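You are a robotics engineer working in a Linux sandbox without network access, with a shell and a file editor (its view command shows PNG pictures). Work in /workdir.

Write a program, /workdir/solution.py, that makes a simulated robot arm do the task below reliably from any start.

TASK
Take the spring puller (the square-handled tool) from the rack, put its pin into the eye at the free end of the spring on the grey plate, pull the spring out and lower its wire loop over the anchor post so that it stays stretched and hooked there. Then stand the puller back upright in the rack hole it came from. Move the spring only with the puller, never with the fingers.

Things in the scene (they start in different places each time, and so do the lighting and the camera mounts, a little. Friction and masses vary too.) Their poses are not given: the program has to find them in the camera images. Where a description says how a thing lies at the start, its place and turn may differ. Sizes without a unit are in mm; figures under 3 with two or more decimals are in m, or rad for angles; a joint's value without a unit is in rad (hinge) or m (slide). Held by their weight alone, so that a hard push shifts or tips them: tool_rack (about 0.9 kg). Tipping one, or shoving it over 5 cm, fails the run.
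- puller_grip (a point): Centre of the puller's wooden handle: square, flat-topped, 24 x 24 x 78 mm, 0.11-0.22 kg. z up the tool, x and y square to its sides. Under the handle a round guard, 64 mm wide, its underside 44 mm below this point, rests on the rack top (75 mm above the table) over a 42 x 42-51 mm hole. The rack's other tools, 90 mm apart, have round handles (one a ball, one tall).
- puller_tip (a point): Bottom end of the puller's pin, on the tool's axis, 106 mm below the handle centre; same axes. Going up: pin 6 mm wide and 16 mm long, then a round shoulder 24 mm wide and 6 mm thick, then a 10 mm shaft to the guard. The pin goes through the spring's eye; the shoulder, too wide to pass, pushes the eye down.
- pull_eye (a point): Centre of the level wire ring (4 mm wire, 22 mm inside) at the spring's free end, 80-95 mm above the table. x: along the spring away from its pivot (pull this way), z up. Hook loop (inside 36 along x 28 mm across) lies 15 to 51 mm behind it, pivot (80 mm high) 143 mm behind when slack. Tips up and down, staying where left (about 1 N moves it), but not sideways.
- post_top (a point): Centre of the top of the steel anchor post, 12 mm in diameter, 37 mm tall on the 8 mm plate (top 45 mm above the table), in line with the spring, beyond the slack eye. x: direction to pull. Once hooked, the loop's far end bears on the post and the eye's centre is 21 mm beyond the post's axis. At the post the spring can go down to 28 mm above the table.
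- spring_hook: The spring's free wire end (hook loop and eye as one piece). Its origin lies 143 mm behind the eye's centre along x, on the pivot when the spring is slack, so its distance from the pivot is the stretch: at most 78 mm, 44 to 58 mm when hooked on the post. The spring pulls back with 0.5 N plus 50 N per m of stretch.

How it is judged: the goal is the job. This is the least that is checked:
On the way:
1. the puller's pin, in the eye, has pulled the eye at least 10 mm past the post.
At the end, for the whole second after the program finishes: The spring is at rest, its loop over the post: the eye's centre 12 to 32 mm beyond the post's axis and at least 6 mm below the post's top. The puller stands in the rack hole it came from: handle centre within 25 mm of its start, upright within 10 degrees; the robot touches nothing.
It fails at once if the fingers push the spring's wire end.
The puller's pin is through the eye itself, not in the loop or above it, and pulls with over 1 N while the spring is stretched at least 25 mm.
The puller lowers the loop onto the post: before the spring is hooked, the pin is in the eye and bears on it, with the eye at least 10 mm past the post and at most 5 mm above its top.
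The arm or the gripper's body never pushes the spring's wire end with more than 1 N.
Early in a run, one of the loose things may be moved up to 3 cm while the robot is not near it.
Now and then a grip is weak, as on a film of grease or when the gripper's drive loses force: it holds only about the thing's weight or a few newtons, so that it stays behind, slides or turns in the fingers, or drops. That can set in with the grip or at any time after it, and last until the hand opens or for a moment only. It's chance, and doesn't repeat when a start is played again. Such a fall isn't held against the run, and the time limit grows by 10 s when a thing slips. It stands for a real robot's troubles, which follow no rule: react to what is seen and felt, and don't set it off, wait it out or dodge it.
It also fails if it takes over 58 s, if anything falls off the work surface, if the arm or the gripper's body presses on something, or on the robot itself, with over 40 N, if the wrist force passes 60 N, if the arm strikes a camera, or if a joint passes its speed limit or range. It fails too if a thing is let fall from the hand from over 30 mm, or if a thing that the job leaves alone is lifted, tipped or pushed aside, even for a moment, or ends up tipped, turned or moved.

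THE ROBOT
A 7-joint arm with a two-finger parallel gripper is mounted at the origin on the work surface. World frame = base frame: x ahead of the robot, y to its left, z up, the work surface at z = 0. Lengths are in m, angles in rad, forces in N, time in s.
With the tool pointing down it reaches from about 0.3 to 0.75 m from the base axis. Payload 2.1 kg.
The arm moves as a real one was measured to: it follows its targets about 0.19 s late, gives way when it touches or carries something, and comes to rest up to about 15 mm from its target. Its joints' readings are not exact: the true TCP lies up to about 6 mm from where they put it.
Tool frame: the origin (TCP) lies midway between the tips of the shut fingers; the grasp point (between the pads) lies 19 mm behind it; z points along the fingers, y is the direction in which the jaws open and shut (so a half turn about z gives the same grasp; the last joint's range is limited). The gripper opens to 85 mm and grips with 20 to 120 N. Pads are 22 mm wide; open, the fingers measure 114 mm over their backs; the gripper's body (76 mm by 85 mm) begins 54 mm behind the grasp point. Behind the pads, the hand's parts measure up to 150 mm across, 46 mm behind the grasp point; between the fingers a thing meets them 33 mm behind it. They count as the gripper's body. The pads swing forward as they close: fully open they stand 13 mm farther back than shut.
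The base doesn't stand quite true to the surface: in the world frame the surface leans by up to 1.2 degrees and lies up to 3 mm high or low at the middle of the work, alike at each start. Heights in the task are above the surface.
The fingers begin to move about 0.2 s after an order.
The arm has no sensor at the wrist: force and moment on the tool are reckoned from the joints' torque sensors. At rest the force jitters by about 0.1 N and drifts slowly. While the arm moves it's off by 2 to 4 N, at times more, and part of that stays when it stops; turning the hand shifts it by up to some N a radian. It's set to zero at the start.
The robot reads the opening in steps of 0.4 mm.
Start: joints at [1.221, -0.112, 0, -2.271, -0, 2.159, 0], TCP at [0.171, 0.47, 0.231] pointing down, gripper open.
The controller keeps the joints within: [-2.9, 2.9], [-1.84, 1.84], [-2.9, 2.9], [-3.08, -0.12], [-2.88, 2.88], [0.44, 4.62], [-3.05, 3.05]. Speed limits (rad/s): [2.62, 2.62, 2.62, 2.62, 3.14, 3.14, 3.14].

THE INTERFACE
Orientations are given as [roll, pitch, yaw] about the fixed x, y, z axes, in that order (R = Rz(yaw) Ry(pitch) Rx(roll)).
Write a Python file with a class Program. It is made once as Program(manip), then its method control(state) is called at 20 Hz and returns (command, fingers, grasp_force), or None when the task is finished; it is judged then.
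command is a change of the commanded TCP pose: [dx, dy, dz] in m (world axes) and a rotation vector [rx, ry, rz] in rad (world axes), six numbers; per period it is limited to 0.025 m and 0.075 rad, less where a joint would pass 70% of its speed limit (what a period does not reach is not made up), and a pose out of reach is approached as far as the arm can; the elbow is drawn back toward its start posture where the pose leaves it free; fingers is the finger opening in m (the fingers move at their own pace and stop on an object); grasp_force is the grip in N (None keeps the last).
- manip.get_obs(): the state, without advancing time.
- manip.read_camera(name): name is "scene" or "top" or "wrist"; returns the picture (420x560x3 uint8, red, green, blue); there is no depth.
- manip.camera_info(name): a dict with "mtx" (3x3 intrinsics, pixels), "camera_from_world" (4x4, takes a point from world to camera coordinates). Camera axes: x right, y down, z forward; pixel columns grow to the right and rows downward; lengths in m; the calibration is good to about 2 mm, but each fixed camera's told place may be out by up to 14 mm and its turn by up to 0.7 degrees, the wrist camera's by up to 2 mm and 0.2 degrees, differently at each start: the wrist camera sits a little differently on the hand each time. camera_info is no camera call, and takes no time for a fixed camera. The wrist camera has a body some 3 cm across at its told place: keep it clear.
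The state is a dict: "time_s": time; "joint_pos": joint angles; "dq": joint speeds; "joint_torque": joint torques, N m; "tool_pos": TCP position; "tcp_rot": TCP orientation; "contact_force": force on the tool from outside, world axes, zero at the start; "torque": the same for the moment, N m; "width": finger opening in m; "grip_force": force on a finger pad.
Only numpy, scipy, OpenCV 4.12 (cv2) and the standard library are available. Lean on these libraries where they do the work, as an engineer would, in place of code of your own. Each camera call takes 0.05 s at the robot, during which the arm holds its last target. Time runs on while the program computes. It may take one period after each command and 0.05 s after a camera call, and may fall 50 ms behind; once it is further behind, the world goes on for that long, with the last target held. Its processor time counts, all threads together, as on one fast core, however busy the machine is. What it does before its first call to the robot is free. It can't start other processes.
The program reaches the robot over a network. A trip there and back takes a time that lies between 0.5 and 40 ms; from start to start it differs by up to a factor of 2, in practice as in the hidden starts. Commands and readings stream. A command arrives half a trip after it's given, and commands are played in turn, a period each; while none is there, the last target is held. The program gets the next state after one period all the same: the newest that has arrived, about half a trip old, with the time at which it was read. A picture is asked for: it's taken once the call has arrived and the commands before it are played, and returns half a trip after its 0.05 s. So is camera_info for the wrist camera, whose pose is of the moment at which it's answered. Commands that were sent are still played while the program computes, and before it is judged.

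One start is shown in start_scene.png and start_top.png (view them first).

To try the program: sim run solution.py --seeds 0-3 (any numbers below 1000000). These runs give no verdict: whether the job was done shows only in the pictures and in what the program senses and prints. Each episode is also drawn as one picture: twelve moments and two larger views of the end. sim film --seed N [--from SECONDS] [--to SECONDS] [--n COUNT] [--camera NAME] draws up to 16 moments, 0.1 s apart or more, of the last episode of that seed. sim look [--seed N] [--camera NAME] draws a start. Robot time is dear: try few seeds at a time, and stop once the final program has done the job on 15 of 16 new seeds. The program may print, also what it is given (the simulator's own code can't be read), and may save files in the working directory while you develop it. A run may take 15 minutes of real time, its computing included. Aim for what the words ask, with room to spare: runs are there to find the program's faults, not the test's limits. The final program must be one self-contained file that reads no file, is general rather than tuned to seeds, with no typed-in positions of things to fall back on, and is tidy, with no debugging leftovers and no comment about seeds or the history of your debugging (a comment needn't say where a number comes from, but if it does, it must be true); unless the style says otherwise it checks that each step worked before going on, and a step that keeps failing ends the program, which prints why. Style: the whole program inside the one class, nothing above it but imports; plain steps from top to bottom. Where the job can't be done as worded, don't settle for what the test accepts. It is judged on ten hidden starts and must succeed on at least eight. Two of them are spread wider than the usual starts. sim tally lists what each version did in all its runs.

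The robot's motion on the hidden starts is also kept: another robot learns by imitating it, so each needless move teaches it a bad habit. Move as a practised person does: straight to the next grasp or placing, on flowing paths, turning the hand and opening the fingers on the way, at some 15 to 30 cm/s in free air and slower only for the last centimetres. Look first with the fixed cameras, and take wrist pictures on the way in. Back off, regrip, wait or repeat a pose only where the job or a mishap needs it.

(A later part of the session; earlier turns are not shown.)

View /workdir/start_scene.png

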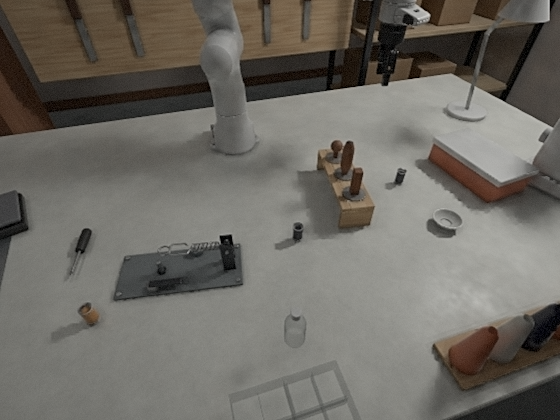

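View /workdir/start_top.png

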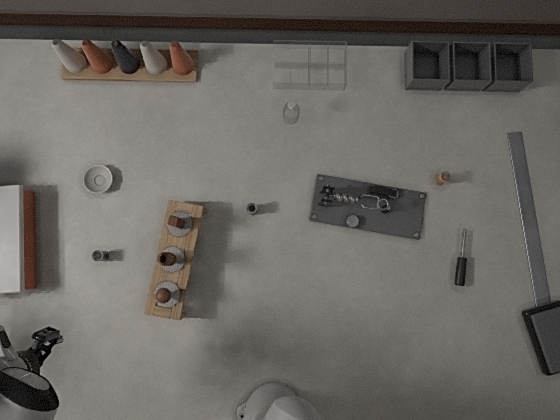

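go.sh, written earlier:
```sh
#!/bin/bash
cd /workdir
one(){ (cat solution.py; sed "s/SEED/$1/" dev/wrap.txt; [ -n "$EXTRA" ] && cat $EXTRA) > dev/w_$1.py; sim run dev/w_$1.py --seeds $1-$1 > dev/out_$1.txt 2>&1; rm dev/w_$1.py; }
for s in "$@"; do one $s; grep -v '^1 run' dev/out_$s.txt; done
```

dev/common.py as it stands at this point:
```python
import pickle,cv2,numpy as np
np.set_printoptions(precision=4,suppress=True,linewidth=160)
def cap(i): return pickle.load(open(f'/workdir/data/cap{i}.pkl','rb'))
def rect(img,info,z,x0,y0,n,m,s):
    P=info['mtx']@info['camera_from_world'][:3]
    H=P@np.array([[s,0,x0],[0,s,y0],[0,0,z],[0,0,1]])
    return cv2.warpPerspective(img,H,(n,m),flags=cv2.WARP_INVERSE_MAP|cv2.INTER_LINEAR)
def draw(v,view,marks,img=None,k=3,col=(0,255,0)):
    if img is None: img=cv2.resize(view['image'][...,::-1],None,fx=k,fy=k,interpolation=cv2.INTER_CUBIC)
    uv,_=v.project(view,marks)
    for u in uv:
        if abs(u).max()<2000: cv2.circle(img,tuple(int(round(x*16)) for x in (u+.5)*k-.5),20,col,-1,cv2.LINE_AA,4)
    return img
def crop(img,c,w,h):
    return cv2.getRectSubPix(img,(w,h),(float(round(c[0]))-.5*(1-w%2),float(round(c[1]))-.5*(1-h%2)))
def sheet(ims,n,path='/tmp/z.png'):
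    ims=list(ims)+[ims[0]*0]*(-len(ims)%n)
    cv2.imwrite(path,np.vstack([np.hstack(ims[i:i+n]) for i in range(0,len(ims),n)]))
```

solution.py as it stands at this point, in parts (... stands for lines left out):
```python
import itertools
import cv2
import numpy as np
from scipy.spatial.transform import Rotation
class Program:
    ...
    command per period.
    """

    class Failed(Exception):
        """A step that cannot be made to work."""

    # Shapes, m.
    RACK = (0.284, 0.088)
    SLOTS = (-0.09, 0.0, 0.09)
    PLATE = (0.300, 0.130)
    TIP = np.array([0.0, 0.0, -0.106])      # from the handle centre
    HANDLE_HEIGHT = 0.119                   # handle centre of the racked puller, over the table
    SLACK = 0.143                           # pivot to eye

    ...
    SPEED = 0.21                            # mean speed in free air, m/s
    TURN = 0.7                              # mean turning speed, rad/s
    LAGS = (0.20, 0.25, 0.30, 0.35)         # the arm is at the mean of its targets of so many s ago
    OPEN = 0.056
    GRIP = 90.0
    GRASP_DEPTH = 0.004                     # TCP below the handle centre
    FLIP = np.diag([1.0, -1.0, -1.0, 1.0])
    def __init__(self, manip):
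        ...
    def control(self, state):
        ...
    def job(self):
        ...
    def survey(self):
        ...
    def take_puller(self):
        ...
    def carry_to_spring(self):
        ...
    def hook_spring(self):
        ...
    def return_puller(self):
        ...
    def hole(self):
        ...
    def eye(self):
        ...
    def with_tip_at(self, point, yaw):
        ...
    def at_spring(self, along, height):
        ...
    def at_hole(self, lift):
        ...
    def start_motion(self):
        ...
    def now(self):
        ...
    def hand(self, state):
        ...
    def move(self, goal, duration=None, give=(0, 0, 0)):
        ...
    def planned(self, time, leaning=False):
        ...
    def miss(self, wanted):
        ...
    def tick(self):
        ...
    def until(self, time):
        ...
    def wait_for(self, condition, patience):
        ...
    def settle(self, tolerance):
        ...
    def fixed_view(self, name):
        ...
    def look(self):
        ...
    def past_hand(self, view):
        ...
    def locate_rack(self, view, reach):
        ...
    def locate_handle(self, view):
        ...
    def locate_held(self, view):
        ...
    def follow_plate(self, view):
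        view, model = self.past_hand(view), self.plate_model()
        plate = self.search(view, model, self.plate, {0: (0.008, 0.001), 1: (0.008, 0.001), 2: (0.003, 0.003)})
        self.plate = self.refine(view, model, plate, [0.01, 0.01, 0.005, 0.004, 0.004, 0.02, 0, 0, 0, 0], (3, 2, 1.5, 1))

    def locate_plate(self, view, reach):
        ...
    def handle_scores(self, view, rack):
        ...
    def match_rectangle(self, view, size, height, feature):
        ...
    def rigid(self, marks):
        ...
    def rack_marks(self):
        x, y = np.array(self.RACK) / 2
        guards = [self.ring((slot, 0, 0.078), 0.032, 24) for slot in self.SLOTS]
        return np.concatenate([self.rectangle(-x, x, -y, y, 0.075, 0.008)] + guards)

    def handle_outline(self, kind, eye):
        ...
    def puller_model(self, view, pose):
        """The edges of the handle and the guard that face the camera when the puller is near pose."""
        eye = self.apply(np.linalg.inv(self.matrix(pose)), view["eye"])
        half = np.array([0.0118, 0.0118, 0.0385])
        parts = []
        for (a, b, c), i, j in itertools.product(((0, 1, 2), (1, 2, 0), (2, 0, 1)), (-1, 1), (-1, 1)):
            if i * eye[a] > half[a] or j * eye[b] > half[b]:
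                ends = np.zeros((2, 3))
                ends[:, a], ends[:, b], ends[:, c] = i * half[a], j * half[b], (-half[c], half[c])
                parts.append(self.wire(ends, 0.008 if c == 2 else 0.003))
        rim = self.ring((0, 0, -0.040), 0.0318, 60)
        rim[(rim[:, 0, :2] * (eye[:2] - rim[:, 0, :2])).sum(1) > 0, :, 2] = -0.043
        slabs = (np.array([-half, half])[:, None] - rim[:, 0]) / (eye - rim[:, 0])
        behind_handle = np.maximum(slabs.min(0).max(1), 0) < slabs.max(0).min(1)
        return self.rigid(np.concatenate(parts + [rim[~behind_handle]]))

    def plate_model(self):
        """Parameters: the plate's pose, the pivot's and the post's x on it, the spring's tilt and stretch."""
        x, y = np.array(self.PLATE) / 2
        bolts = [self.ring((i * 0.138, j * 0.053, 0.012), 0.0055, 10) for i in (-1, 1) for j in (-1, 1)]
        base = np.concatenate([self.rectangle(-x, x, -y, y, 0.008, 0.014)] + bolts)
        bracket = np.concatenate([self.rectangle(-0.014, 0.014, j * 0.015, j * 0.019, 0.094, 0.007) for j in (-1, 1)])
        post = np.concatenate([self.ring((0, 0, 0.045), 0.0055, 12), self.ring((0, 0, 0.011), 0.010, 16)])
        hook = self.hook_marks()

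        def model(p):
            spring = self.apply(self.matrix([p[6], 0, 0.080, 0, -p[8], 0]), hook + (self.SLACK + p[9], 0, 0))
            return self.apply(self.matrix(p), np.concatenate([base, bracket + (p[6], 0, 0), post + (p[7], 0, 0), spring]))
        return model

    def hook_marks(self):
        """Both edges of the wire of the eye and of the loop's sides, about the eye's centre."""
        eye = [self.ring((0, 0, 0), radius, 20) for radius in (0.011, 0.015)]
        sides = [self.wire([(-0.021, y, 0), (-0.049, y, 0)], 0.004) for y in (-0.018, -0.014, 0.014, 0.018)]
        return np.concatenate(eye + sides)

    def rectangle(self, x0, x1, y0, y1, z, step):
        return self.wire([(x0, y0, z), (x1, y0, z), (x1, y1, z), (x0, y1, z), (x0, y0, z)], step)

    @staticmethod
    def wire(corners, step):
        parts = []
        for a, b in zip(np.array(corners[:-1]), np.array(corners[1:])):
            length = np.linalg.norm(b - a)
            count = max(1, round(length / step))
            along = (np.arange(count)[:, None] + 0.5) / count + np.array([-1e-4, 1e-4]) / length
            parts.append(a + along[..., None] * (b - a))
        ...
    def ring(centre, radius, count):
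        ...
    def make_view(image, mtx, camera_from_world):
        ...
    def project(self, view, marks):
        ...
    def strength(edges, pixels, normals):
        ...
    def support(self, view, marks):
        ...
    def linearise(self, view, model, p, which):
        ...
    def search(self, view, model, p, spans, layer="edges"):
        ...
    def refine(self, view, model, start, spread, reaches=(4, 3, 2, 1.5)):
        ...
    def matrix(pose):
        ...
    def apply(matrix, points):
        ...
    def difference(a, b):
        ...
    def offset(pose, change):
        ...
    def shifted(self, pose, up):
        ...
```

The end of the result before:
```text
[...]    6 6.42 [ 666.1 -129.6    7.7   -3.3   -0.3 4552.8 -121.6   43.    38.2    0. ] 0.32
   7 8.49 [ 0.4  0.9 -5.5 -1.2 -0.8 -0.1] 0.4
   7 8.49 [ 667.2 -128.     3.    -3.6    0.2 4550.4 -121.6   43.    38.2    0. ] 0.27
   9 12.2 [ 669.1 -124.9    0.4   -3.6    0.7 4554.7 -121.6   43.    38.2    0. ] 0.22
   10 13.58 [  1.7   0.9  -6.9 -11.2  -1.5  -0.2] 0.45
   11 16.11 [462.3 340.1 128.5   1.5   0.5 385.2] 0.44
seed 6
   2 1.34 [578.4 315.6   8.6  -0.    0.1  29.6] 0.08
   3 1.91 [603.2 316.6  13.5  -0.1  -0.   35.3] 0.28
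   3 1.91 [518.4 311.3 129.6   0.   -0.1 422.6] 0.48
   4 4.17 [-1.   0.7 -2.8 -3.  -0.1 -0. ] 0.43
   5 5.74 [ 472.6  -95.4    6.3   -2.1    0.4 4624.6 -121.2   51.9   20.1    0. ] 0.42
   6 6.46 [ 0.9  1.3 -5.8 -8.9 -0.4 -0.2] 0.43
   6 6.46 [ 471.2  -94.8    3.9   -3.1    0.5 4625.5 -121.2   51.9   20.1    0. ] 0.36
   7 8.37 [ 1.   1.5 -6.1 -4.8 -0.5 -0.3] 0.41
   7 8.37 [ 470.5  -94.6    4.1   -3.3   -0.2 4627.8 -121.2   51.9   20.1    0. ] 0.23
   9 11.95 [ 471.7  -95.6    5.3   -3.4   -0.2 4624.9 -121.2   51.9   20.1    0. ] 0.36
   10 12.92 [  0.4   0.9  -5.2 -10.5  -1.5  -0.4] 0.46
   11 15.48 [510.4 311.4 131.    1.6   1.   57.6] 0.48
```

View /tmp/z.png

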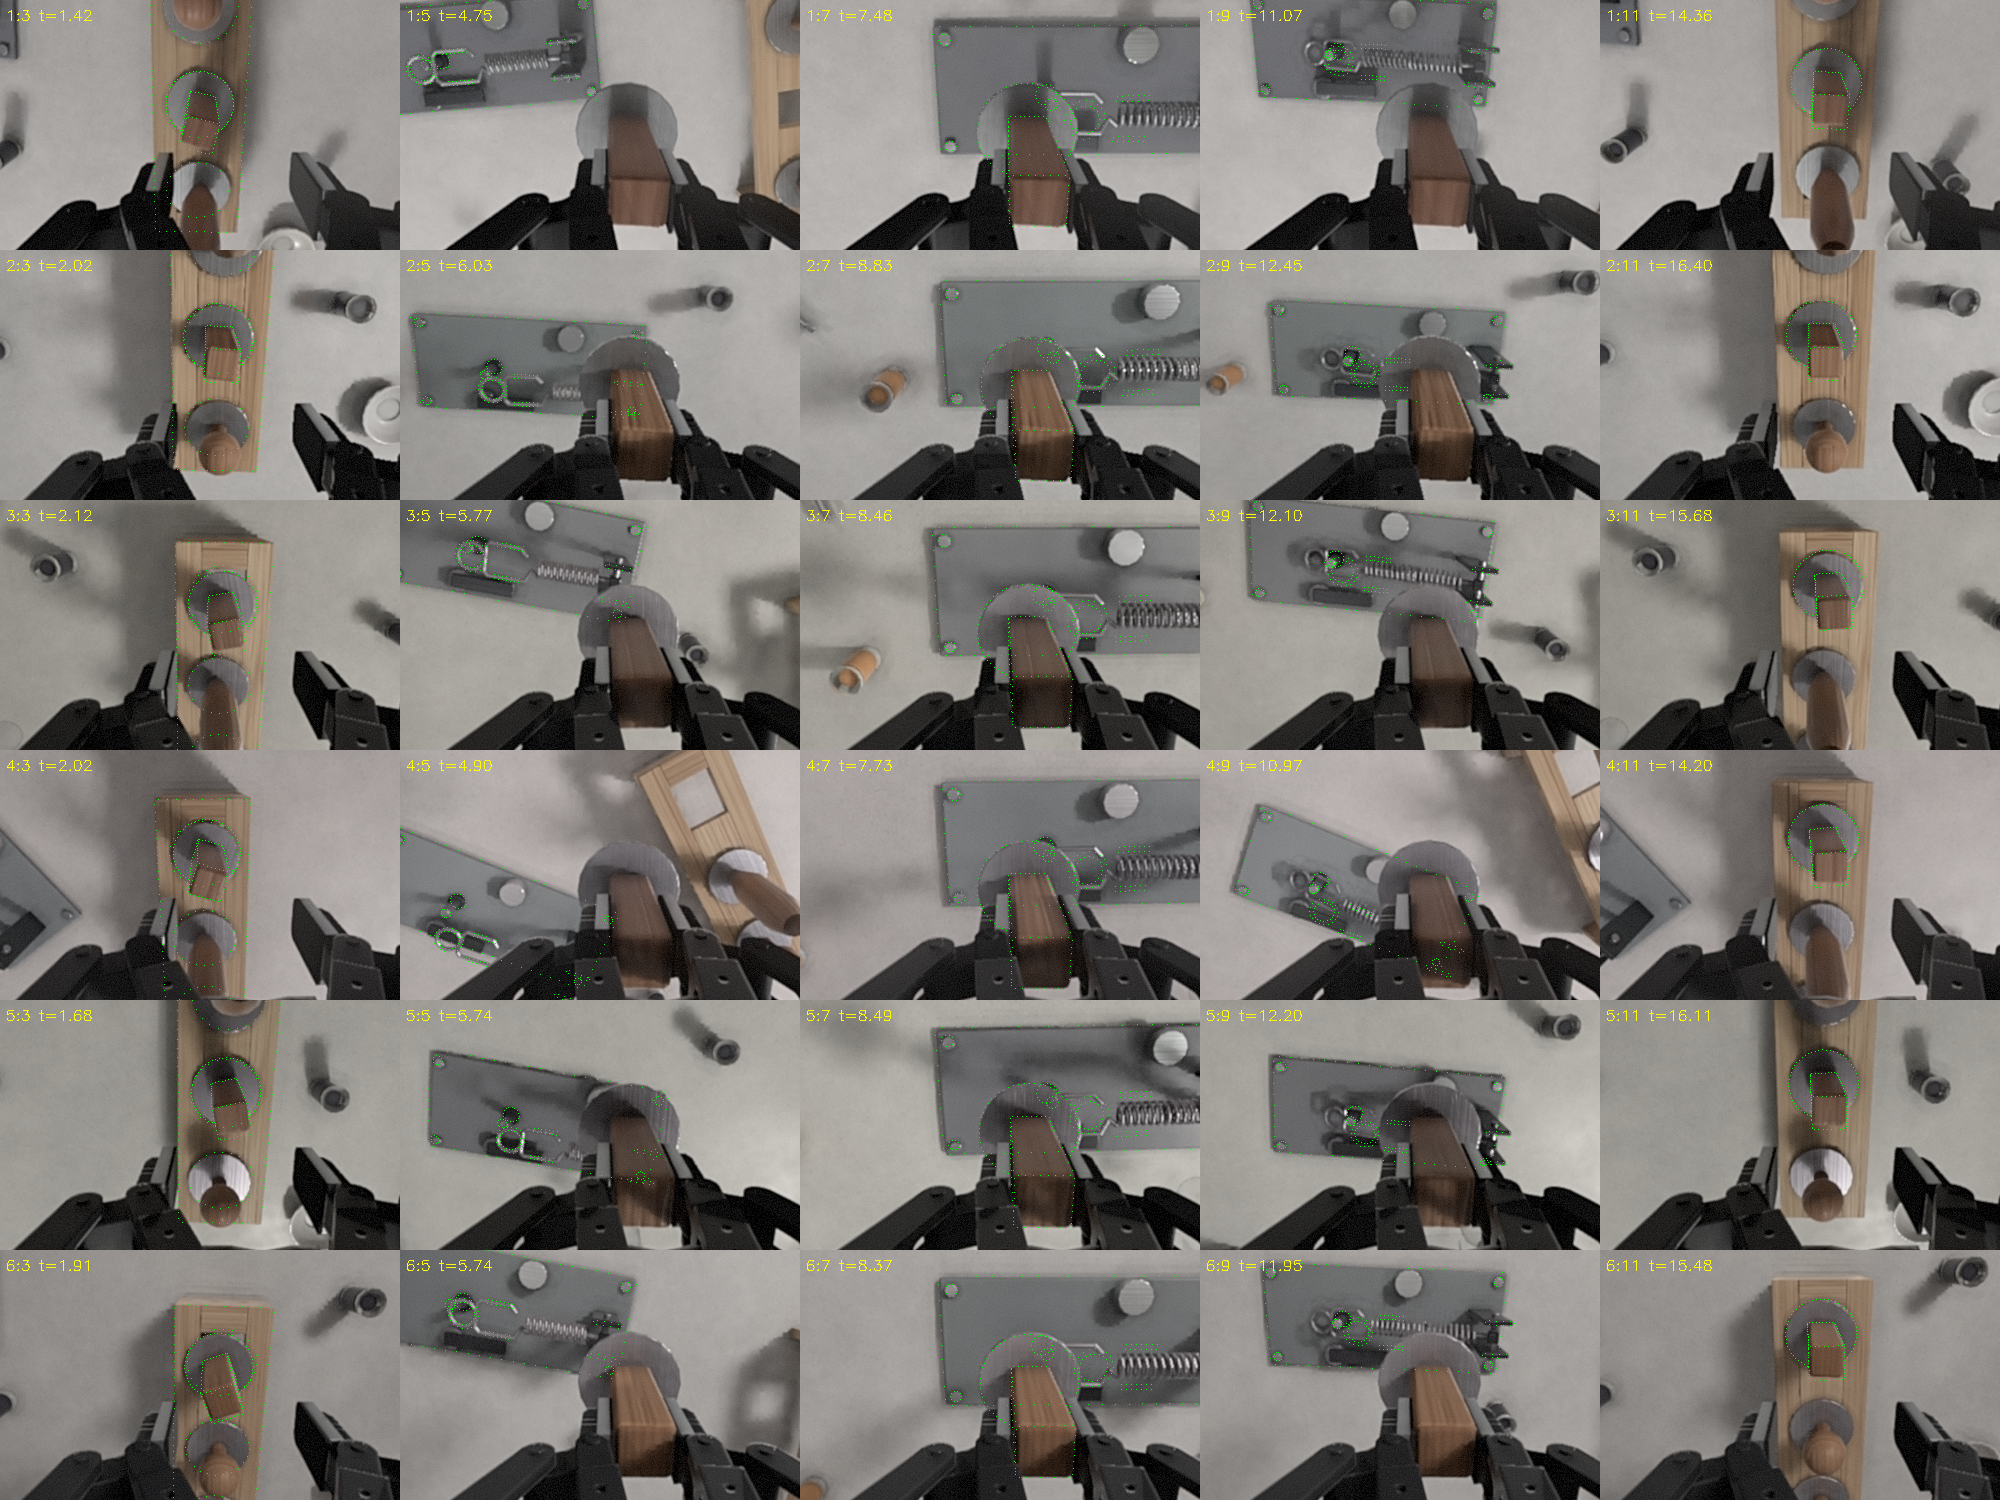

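```bash
cd /workdir; cat > dev/touch.txt <<'E'
    def hook_spring(s):
        yield from s.until(s.move(s.at_spring(.11,.12),.6))
        for h in (.12,.05,.02):
            yield from s.until(s.move(s.at_spring(.11,h),.7)+.4)
            v=yield from s.look(); s.locate_held(v); s.follow_plate(v); print(np.round(s.plate*1e3,1),np.round(s.held*1e3,1))
        e=s.move(s.at_spring(.11,-.002),2.5)
        while s.now()<e+.3:
            yield from s.until(s.now()+.2)
            tip=s.apply(np.linalg.inv(s.matrix(s.plate))@s.hand(s.state)@s.matrix(s.held),s.TIP)
            print(np.round(tip*1e3,1),np.round(s.state['contact_force'][2],1))
        raise s.Failed('touch test over')
E
for s in 2 4; do cp data/run_$s.pkl data/keep_$s.pkl; done; EXTRA=dev/touch.txt dev/go.sh 2 4; for s in 2 4; do mv data/run_$s.pkl data/run_t$s.pkl; mv data/keep_$s.pkl data/run_$s.pkl; done
cd dev; cat >> common.py <<'E'
import sys; sys.path.insert(0,'/workdir')
def run(s): return pickle.load(open(f'/workdir/data/run_{s}.pkl','rb'))
def prog():
    import solution
    return solution.Program(None)
def view(g,v):
    w=g.make_view(v['image'],np.eye(3),np.eye(4)); w.update({k:v[k] for k in v if k in('P','eye','hand')})
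    if 'hand' in v: g.held=v['held']; g.state={'width':v['width']}; g.rack=v['rack'].copy(); g.plate=v['plate'].copy(); g.slot=v['slot']
    return w
E
cat > t8.py <<'E'
from common import *
g=prog(); out=[]
for s in range(1,7):
    L=run(s); hz=np.mean([f['p'][2] for f in L['fits'] if abs(f['p'][0])<.02])
    z=[t[0]['tool_pos'][2] for t in L['ticks'] if t[4] is not None][0]+hz-.119
    for i in (3,10,11):
        w=g.past_hand(view(g,L['views'][i])); r=[f['p'] for f in L['fits'] if f['own']==[3]][0].copy(); r[2]=z
        def m(p):
            x,y=p[6:8]/2
            return g.apply(g.matrix(p),np.concatenate([g.rectangle(-.143,.143,-.043,.043,.075,.004)*[x/.143,y/.043,1]]+[g.ring((s*p[8]/.09,0,.079),.0318,24) for s in g.SLOTS]))
        p=np.r_[r,.29,.092,.09]; p=g.search(w,m,p,{0:(.006,.001),1:(.004,.001),6:(.008,.002),7:(.004,.001)}); p=g.refine(w,m,p,[.02,.02,0,0,0,.1,.02,.02,.002])
        print(s,i,np.round(p*1e3,1),round(g.support(w,m(p)),2))
        if s in(2,5): out.append(draw(g,w,m(p),k=2)[:700,400:900])
sheet(out,3)
E
python3 t8.py
```

View /tmp/z.png

```text
seed 2: ran (15.65 s, 0.1 s of it while the program computed)
  peaks (forces smoothed over 0.04 s; joint_speed as a share of its limit): {'wrist_N': 9.12, 'joint_speed': 0.18}
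  printed:
    [ 5.7530e+02 -2.0840e+02  9.0000e-01 -4.5000e+00  3.1000e+00  4.4234e+03
     -1.2050e+02  4.6900e+01  6.1700e+01  0.0000e+00] [ 2.5  1.2 -6.8  6.4 -0.7  0.3]
    [ 5.7580e+02 -2.0720e+02 -4.0000e-01 -4.6000e+00  3.1000e+00  4.4267e+03
     -1.2050e+02  4.6900e+01  6.1700e+01  0.0000e+00] [ 2.4  1.3 -6.6  6.4 -0.7  0.4]
    [ 5.7490e+02 -2.0830e+02  1.9000e+00 -3.7000e+00  1.9000e+00  4.4299e+03
     -1.2050e+02  4.6900e+01  6.1700e+01  0.0000e+00] [ 2.9  1.5 -7.9  4.  -0.4  0.5]
    [108.7  -0.   14.9] -1.3
    [1.087e+02 1.000e-01 1.490e+01] -1.5
    [108.7   0.3  14.8] -1.2
    [108.9   0.6  14.8] -1.1
    [109.1   0.9  14.9] -1.4
    [109.4   1.4  13.9] -1.0
    [109.7   1.5  10. ] -1.6
    [109.6   0.8   5.9] -1.0
    [109.6   0.5   4.2] -0.5
    [109.8   0.4   3. ] -0.7
    [109.9   0.8   2.7] 1.4
    [110.    1.1   2.6] 3.1
    [110.1   1.3   2.6] 4.8
    [110.1   1.3   2.5] 6.6
    [110.1   1.4   2.4] 8.5
    Stopped: touch test over
seed 2 drawn, picture: /workdir/pics/film_25_2.png
seed 4: ran (14.22 s)
  peaks (forces smoothed over 0.04 s; joint_speed as a share of its limit): {'wrist_N': 8.97, 'joint_speed': 0.28}
  printed:
    [ 5.9150e+02 -8.6300e+01  2.0000e-01 -6.0000e-01 -6.0000e-01  4.4173e+03
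     -1.1570e+02  5.1600e+01  6.5500e+01  0.0000e+00] [ 6.9  0.3 -8.5 -6.5  0.  -0.4]
    [ 5.916e+02 -8.520e+01 -0.000e+00  4.000e-01 -3.000e-01  4.421e+03
     -1.157e+02  5.160e+01  6.550e+01  0.000e+00] [ 6.   0.1 -7.5 -7.5  0.2 -0.6]
    [ 5.9210e+02 -8.2600e+01  2.6000e+00 -1.0000e+00 -9.0000e-01  4.4238e+03
     -1.1570e+02  5.1600e+01  6.5500e+01  0.0000e+00] [ 6.3  0.2 -7.8 -6.8  0.3 -0.7]
    [111.9  -1.1  16.2] -0.4
    [111.7  -1.   16.2] -0.4
    [111.5  -0.8  16.2] -0.3
    [111.2  -0.5  16.3] -0.4
    [111.    0.   15.5] -0.3
    [110.8   0.4  12.3] 0.1
    [110.6   0.6   8.9] 0.6
    [110.2   0.9   6.8] 0.1
    [109.9   1.2   5.2] 0.0
    [109.7   1.5   3. ] -0.0
    [109.6   1.9   2.5] 2.0
    [109.6   2.    2.5] 4.5
    [109.7   2.1   2.4] 6.8
    [109.7   2.1   2.3] 9.2
    Stopped: touch test over
seed 4 drawn, picture: /workdir/pics/film_26_4.png
1 3 [418.3 312.4   3.6  -0.5  -0.2 404.6 293.9  90.6  91.1] 0.42
1 10 [416.6 309.5   3.6  -0.5  -0.2 401.4 288.6  91.   90. ] 0.29
1 11 [418.1 311.5   3.6  -0.5  -0.2 406.1 293.   90.2  91.5] 0.48
2 3 [518.3 298.4   1.6  -0.1  -0.9 -42.6 296.2  90.7  90.3] 0.53
2 10 [516.4 298.4   1.6  -0.1  -0.9 -43.6 290.1  90.5  90.3] 0.3
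2 11 [518.3 298.1   1.6  -0.1  -0.9 -41.  295.3  90.5  90.7] 0.52
3 3 [577.4 251.1   2.7  -0.   -0.4 460.7 295.2  90.7  89.9] 0.31
3 10 [575.  247.4   2.7  -0.   -0.4 458.  288.1  91.7  89.7] 0.13
3 11 [572.7 247.8   2.7  -0.   -0.4 461.5 284.5  90.1  91.2] 0.42
4 3 [481.3 197.5  -1.1  -0.2   0.2 631.5 286.6  90.3  89.4] 0.28
4 10 [479.1 195.9  -1.1  -0.2   0.2 629.3 284.7  90.   89. ] 0.29
4 11 [479.6 196.1  -1.1  -0.2   0.2 630.8 290.9  90.2  92. ] 0.31
5 3 [466.4 344.3   1.4   0.   -0.8 349.8 295.3  91.   90.7] 0.5
5 10 [467.8 343.2   1.4   0.   -0.8 350.3 295.9  90.4  90.7] 0.28
5 11 [466.2 343.3   1.4   0.   -0.8 351.1 294.   90.8  90.3] 0.52
6 3 [607.5 317.4   3.1  -0.1  -0.   35.4 289.9  91.2  90. ] 0.29
6 10 [604.3 315.1   3.1  -0.1  -0.   32.8 282.2  92.1  89.4] 0.16
6 11 [607.6 316.6   3.1  -0.1  -0.   36.1 289.9  90.7  92.3] 0.37
```

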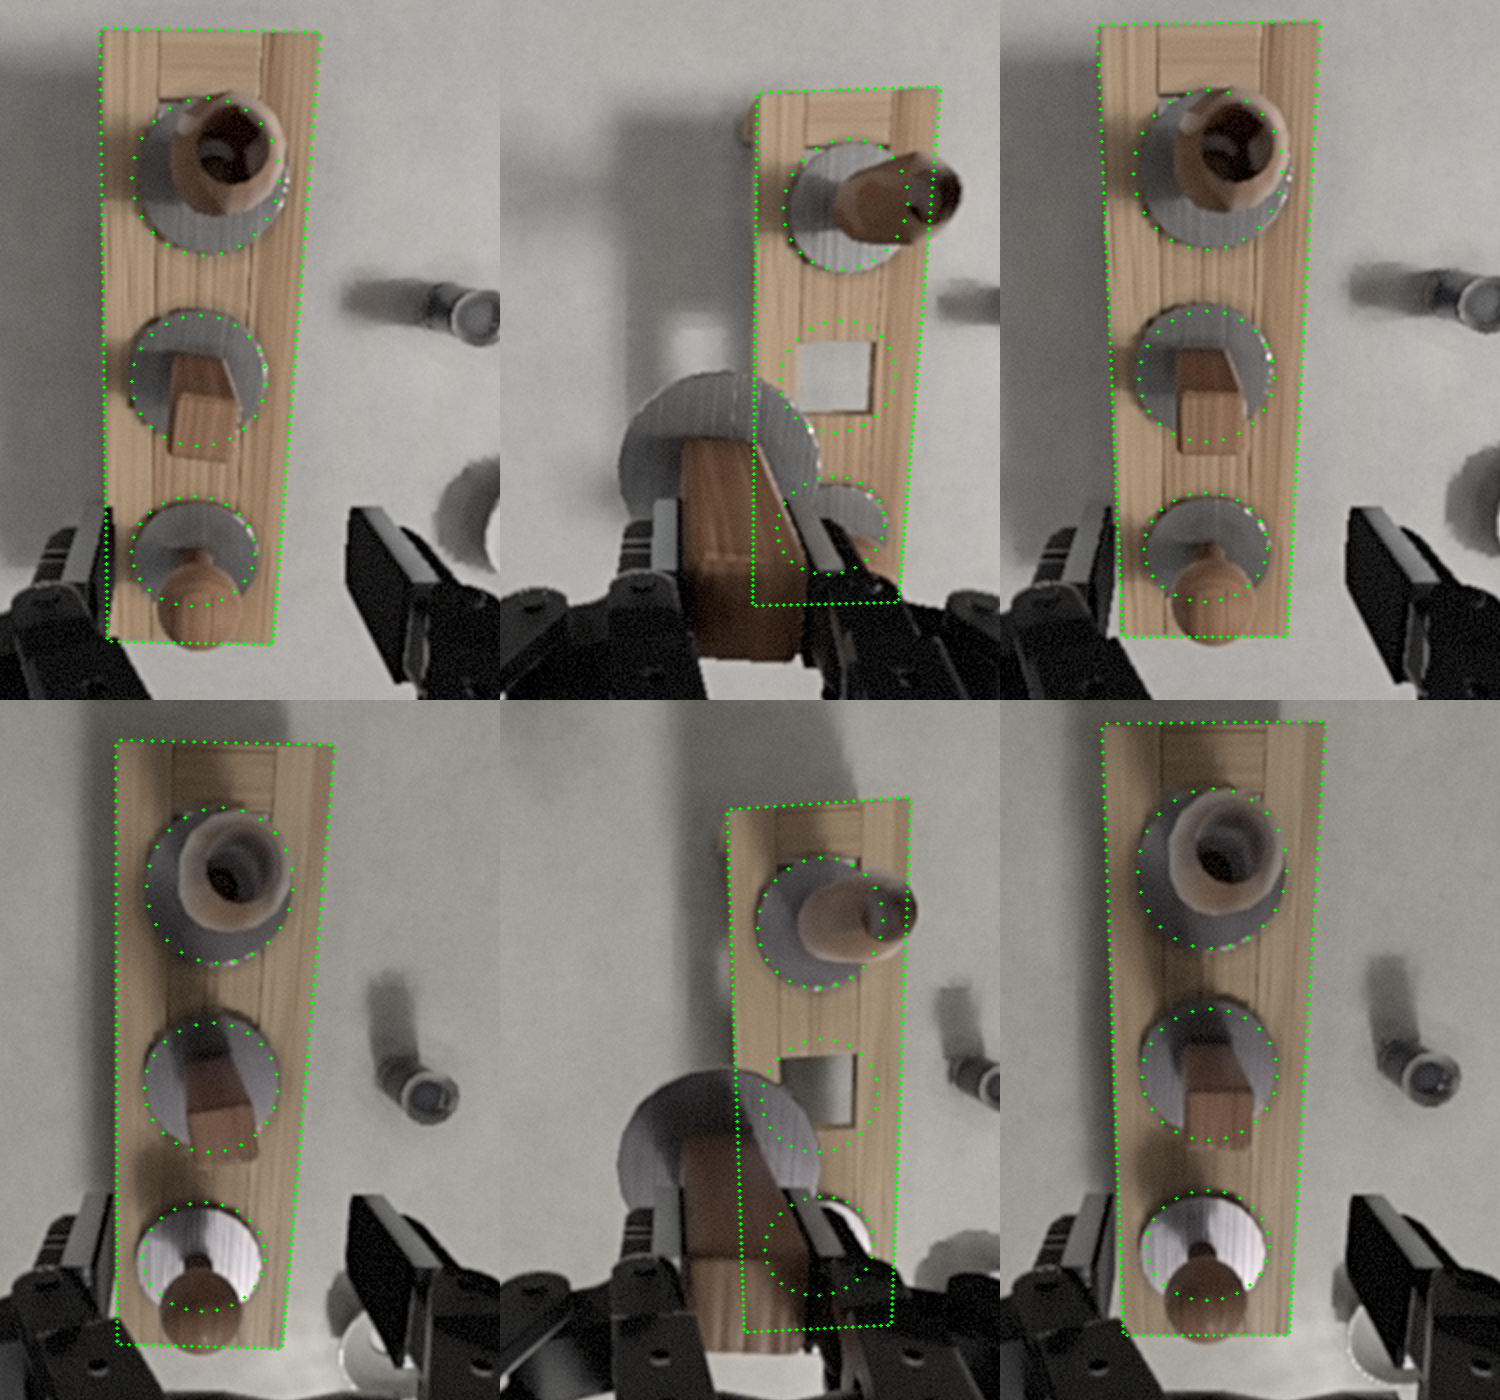

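```bash
cd /workdir; python3 - <<'E'
s=open('solution.py').read()
def rep(a,b):
    global s
    assert s.count(a)==1,(a,s.count(a)); s=s.replace(a,b)
def between(a,b,new):
    global s
    i=s.index(a); j=s.index(b,i); s=s[:i]+new+s[j:]
rep("(0.284, 0.088)","(0.292, 0.090)")
rep("0.0318, 60","0.0315, 60"); rep("(slot, 0, 0.078), 0.032, 24","(slot, 0, 0.079), 0.0315, 24")
rep("[0.0118, 0.0118, 0.0385]","[0.0116, 0.0116, 0.0385]")
rep("0.0055, 10) for i","0.0055, 20) for i")
rep("{0: (0.008, 0.001), 1: (0.008, 0.001), 2: (0.003, 0.003)}","{0: (0.007, 0.001), 1: (0.007, 0.001), 2: (0.012, 0.002)}")
between("    def hook_marks","    def rectangle",'''    def hook_marks(self):
        """Both edges of the wire of the eye and of the loop, about the eye's centre."""
        parts = [self.ring((0, 0, 0), radius, 20) for radius in (0.0112, 0.0148)]
        for path in ([(-0.020, -0.016, 0), (-0.047, -0.016, 0), (-0.054, -0.009, 0)],
                     [(-0.020, 0.016, 0), (-0.053, 0.016, 0), (-0.060, 0.005, 0)]):
            middle = self.wire(path, 0.0035)
            across = np.cross(middle[:, 1] - middle[:, 0], (0, 0, 1))[:, None]
            across *= 0.0018 / np.linalg.norm(across, axis=2, keepdims=True)
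            parts += [middle + across, middle - across]
        return np.concatenate(parts)

''')
open('solution.py','w').write(s)
E
cd dev; cat > t9.py <<'E'
from common import *
import time
g=prog(); out=[]
for s in [1,2,3,4,5,6]:
    L=run(s); V=L['views']
    w=view(g,V[3]); g.locate_rack(w,.04); h=g.locate_handle(w)
    tz=[t[0]['tool_pos'][2] for t in L['ticks'] if t[4] is not None][0]
    hs=[]
    for i in (4,6,7,10):
        w=view(g,V[i]); g.locate_held(w); hs.append(g.held[[0,2,4]])
    print(s,'rack',np.round(g.rack*1e3,1),'expected held z',round((h[2]-tz)*1e3,1),np.round(np.array(hs)*1e3,1).tolist())
    w=view(g,V[5]); t=time.time(); g.locate_plate(w,.04); t=time.time()-t; p=g.plate; print('   ',np.round(p*1e3,1),round(t,3))
    w=view(g,V[6]); g.plate=p; t=time.time(); g.follow_plate(w); print('   ',np.round(g.plate*1e3,1),round(time.time()-t,3))
    im=draw(g,w,g.plate_model()(g.plate),k=3); out.append(np.clip(im[330:830,450:1450]*1.3,0,255).astype('u1'))
sheet(out,2)
E
sed -i 's/linewidth=160/linewidth=200,formatter={"float":lambda x:f"{x:.4g}" if abs(x)<1000 else f"{x:.0f}"}/' common.py; python3 t9.py
```

View /tmp/z.png

```text
1 rack [415.8 311.4 12.9 -0.5 -0.2 405.4] expected held z -1.3 [[-0.6, -3.0, -0.5], [-0.6, -2.2, -0.5], [-0.1, -4.9, -0.6], [-0.9, -4.0, -0.4]]
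    [456.7 -56.7 5.3 -10.6 0.9 -1260 -118.5 41.9 42.1 0] 0.021
    [455.8 -57.3 1.7 -10.3 0.1 -1253 -118.5 41.9 42.1 0] 0.027
2 rack [515.1 298 12.3 -0.1 -0.9 -43.3] expected held z -2.5 [[1.7, -4.5, 0.1], [2.0, -2.1, -0.3], [3.7, -7.4, -0.5], [1.6, -4.1, -0.3]]
    [576 -211.2 1.6 -7.6 1.8 4424 -121.1 46.3 73.5 0] 0.021
    [575.1 -209.4 2.4 -7.6 3.2 4424 -121.1 46.3 73.5 0] 0.018
3 rack [572 247.7 12.2 -0 -0.4 460.7] expected held z -4.2 [[0.5, -3.5, -0.6], [-0.2, -3.6, 0.1], [0.5, -5.0, -0.3], [0.8, -3.8, -0.8]]
    [485.9 -212.7 5.5 -5.7 2.8 -1518 -120.1 44.9 47.4 0] 0.022
    [485.4 -210.4 3 -5.6 1.6 -1513 -120.1 44.9 47.4 0] 0.019
4 rack [479.6 196.3 5.9 -0.2 0.2 631.8] expected held z -3.7 [[3.9, -2.1, 0.2], [5.3, -4.4, 0.1], [4.1, -3.0, 0.3], [4.7, -3.6, 0.3]]
    [588.8 -76.8 14.7 1.7 -1.5 4419 -114.4 51.7 62.9 0] 0.019
    [591.6 -84.6 6.5 1.7 -2.7 4420 -114.4 51.7 62.9 0] 0.017
5 rack [464.1 342.5 12.2 0 -0.8 349.4] expected held z -1.5 [[-0.4, -1.0, -0.4], [0.4, -4.8, -1.1], [-0.2, -4.1, -1.0], [1.2, -5.8, -1.6]]
    [667.1 -126.3 4.8 -3.4 -0.1 4572 -120.9 44.4 50.8 0] 0.02
    [668.6 -127.2 2.7 -3.3 0.9 4560 -120.9 44.4 50.8 0] 0.019
6 rack [603.2 316.6 13.5 -0.1 -0 35.3] expected held z -1.2 [[-2.1, -0.3, -0.3], [-2.2, -0.2, -0.1], [0.8, -6.3, 0.1], [-1.9, -1.8, -0.5]]
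    [472.7 -95.1 5.8 -2.5 1.1 4624 -120.7 53.4 19.2 0] 0.02
    [471.1 -94.6 4.6 -3.5 1.1 4628 -120.7 53.4 19.2 0] 0.019
```

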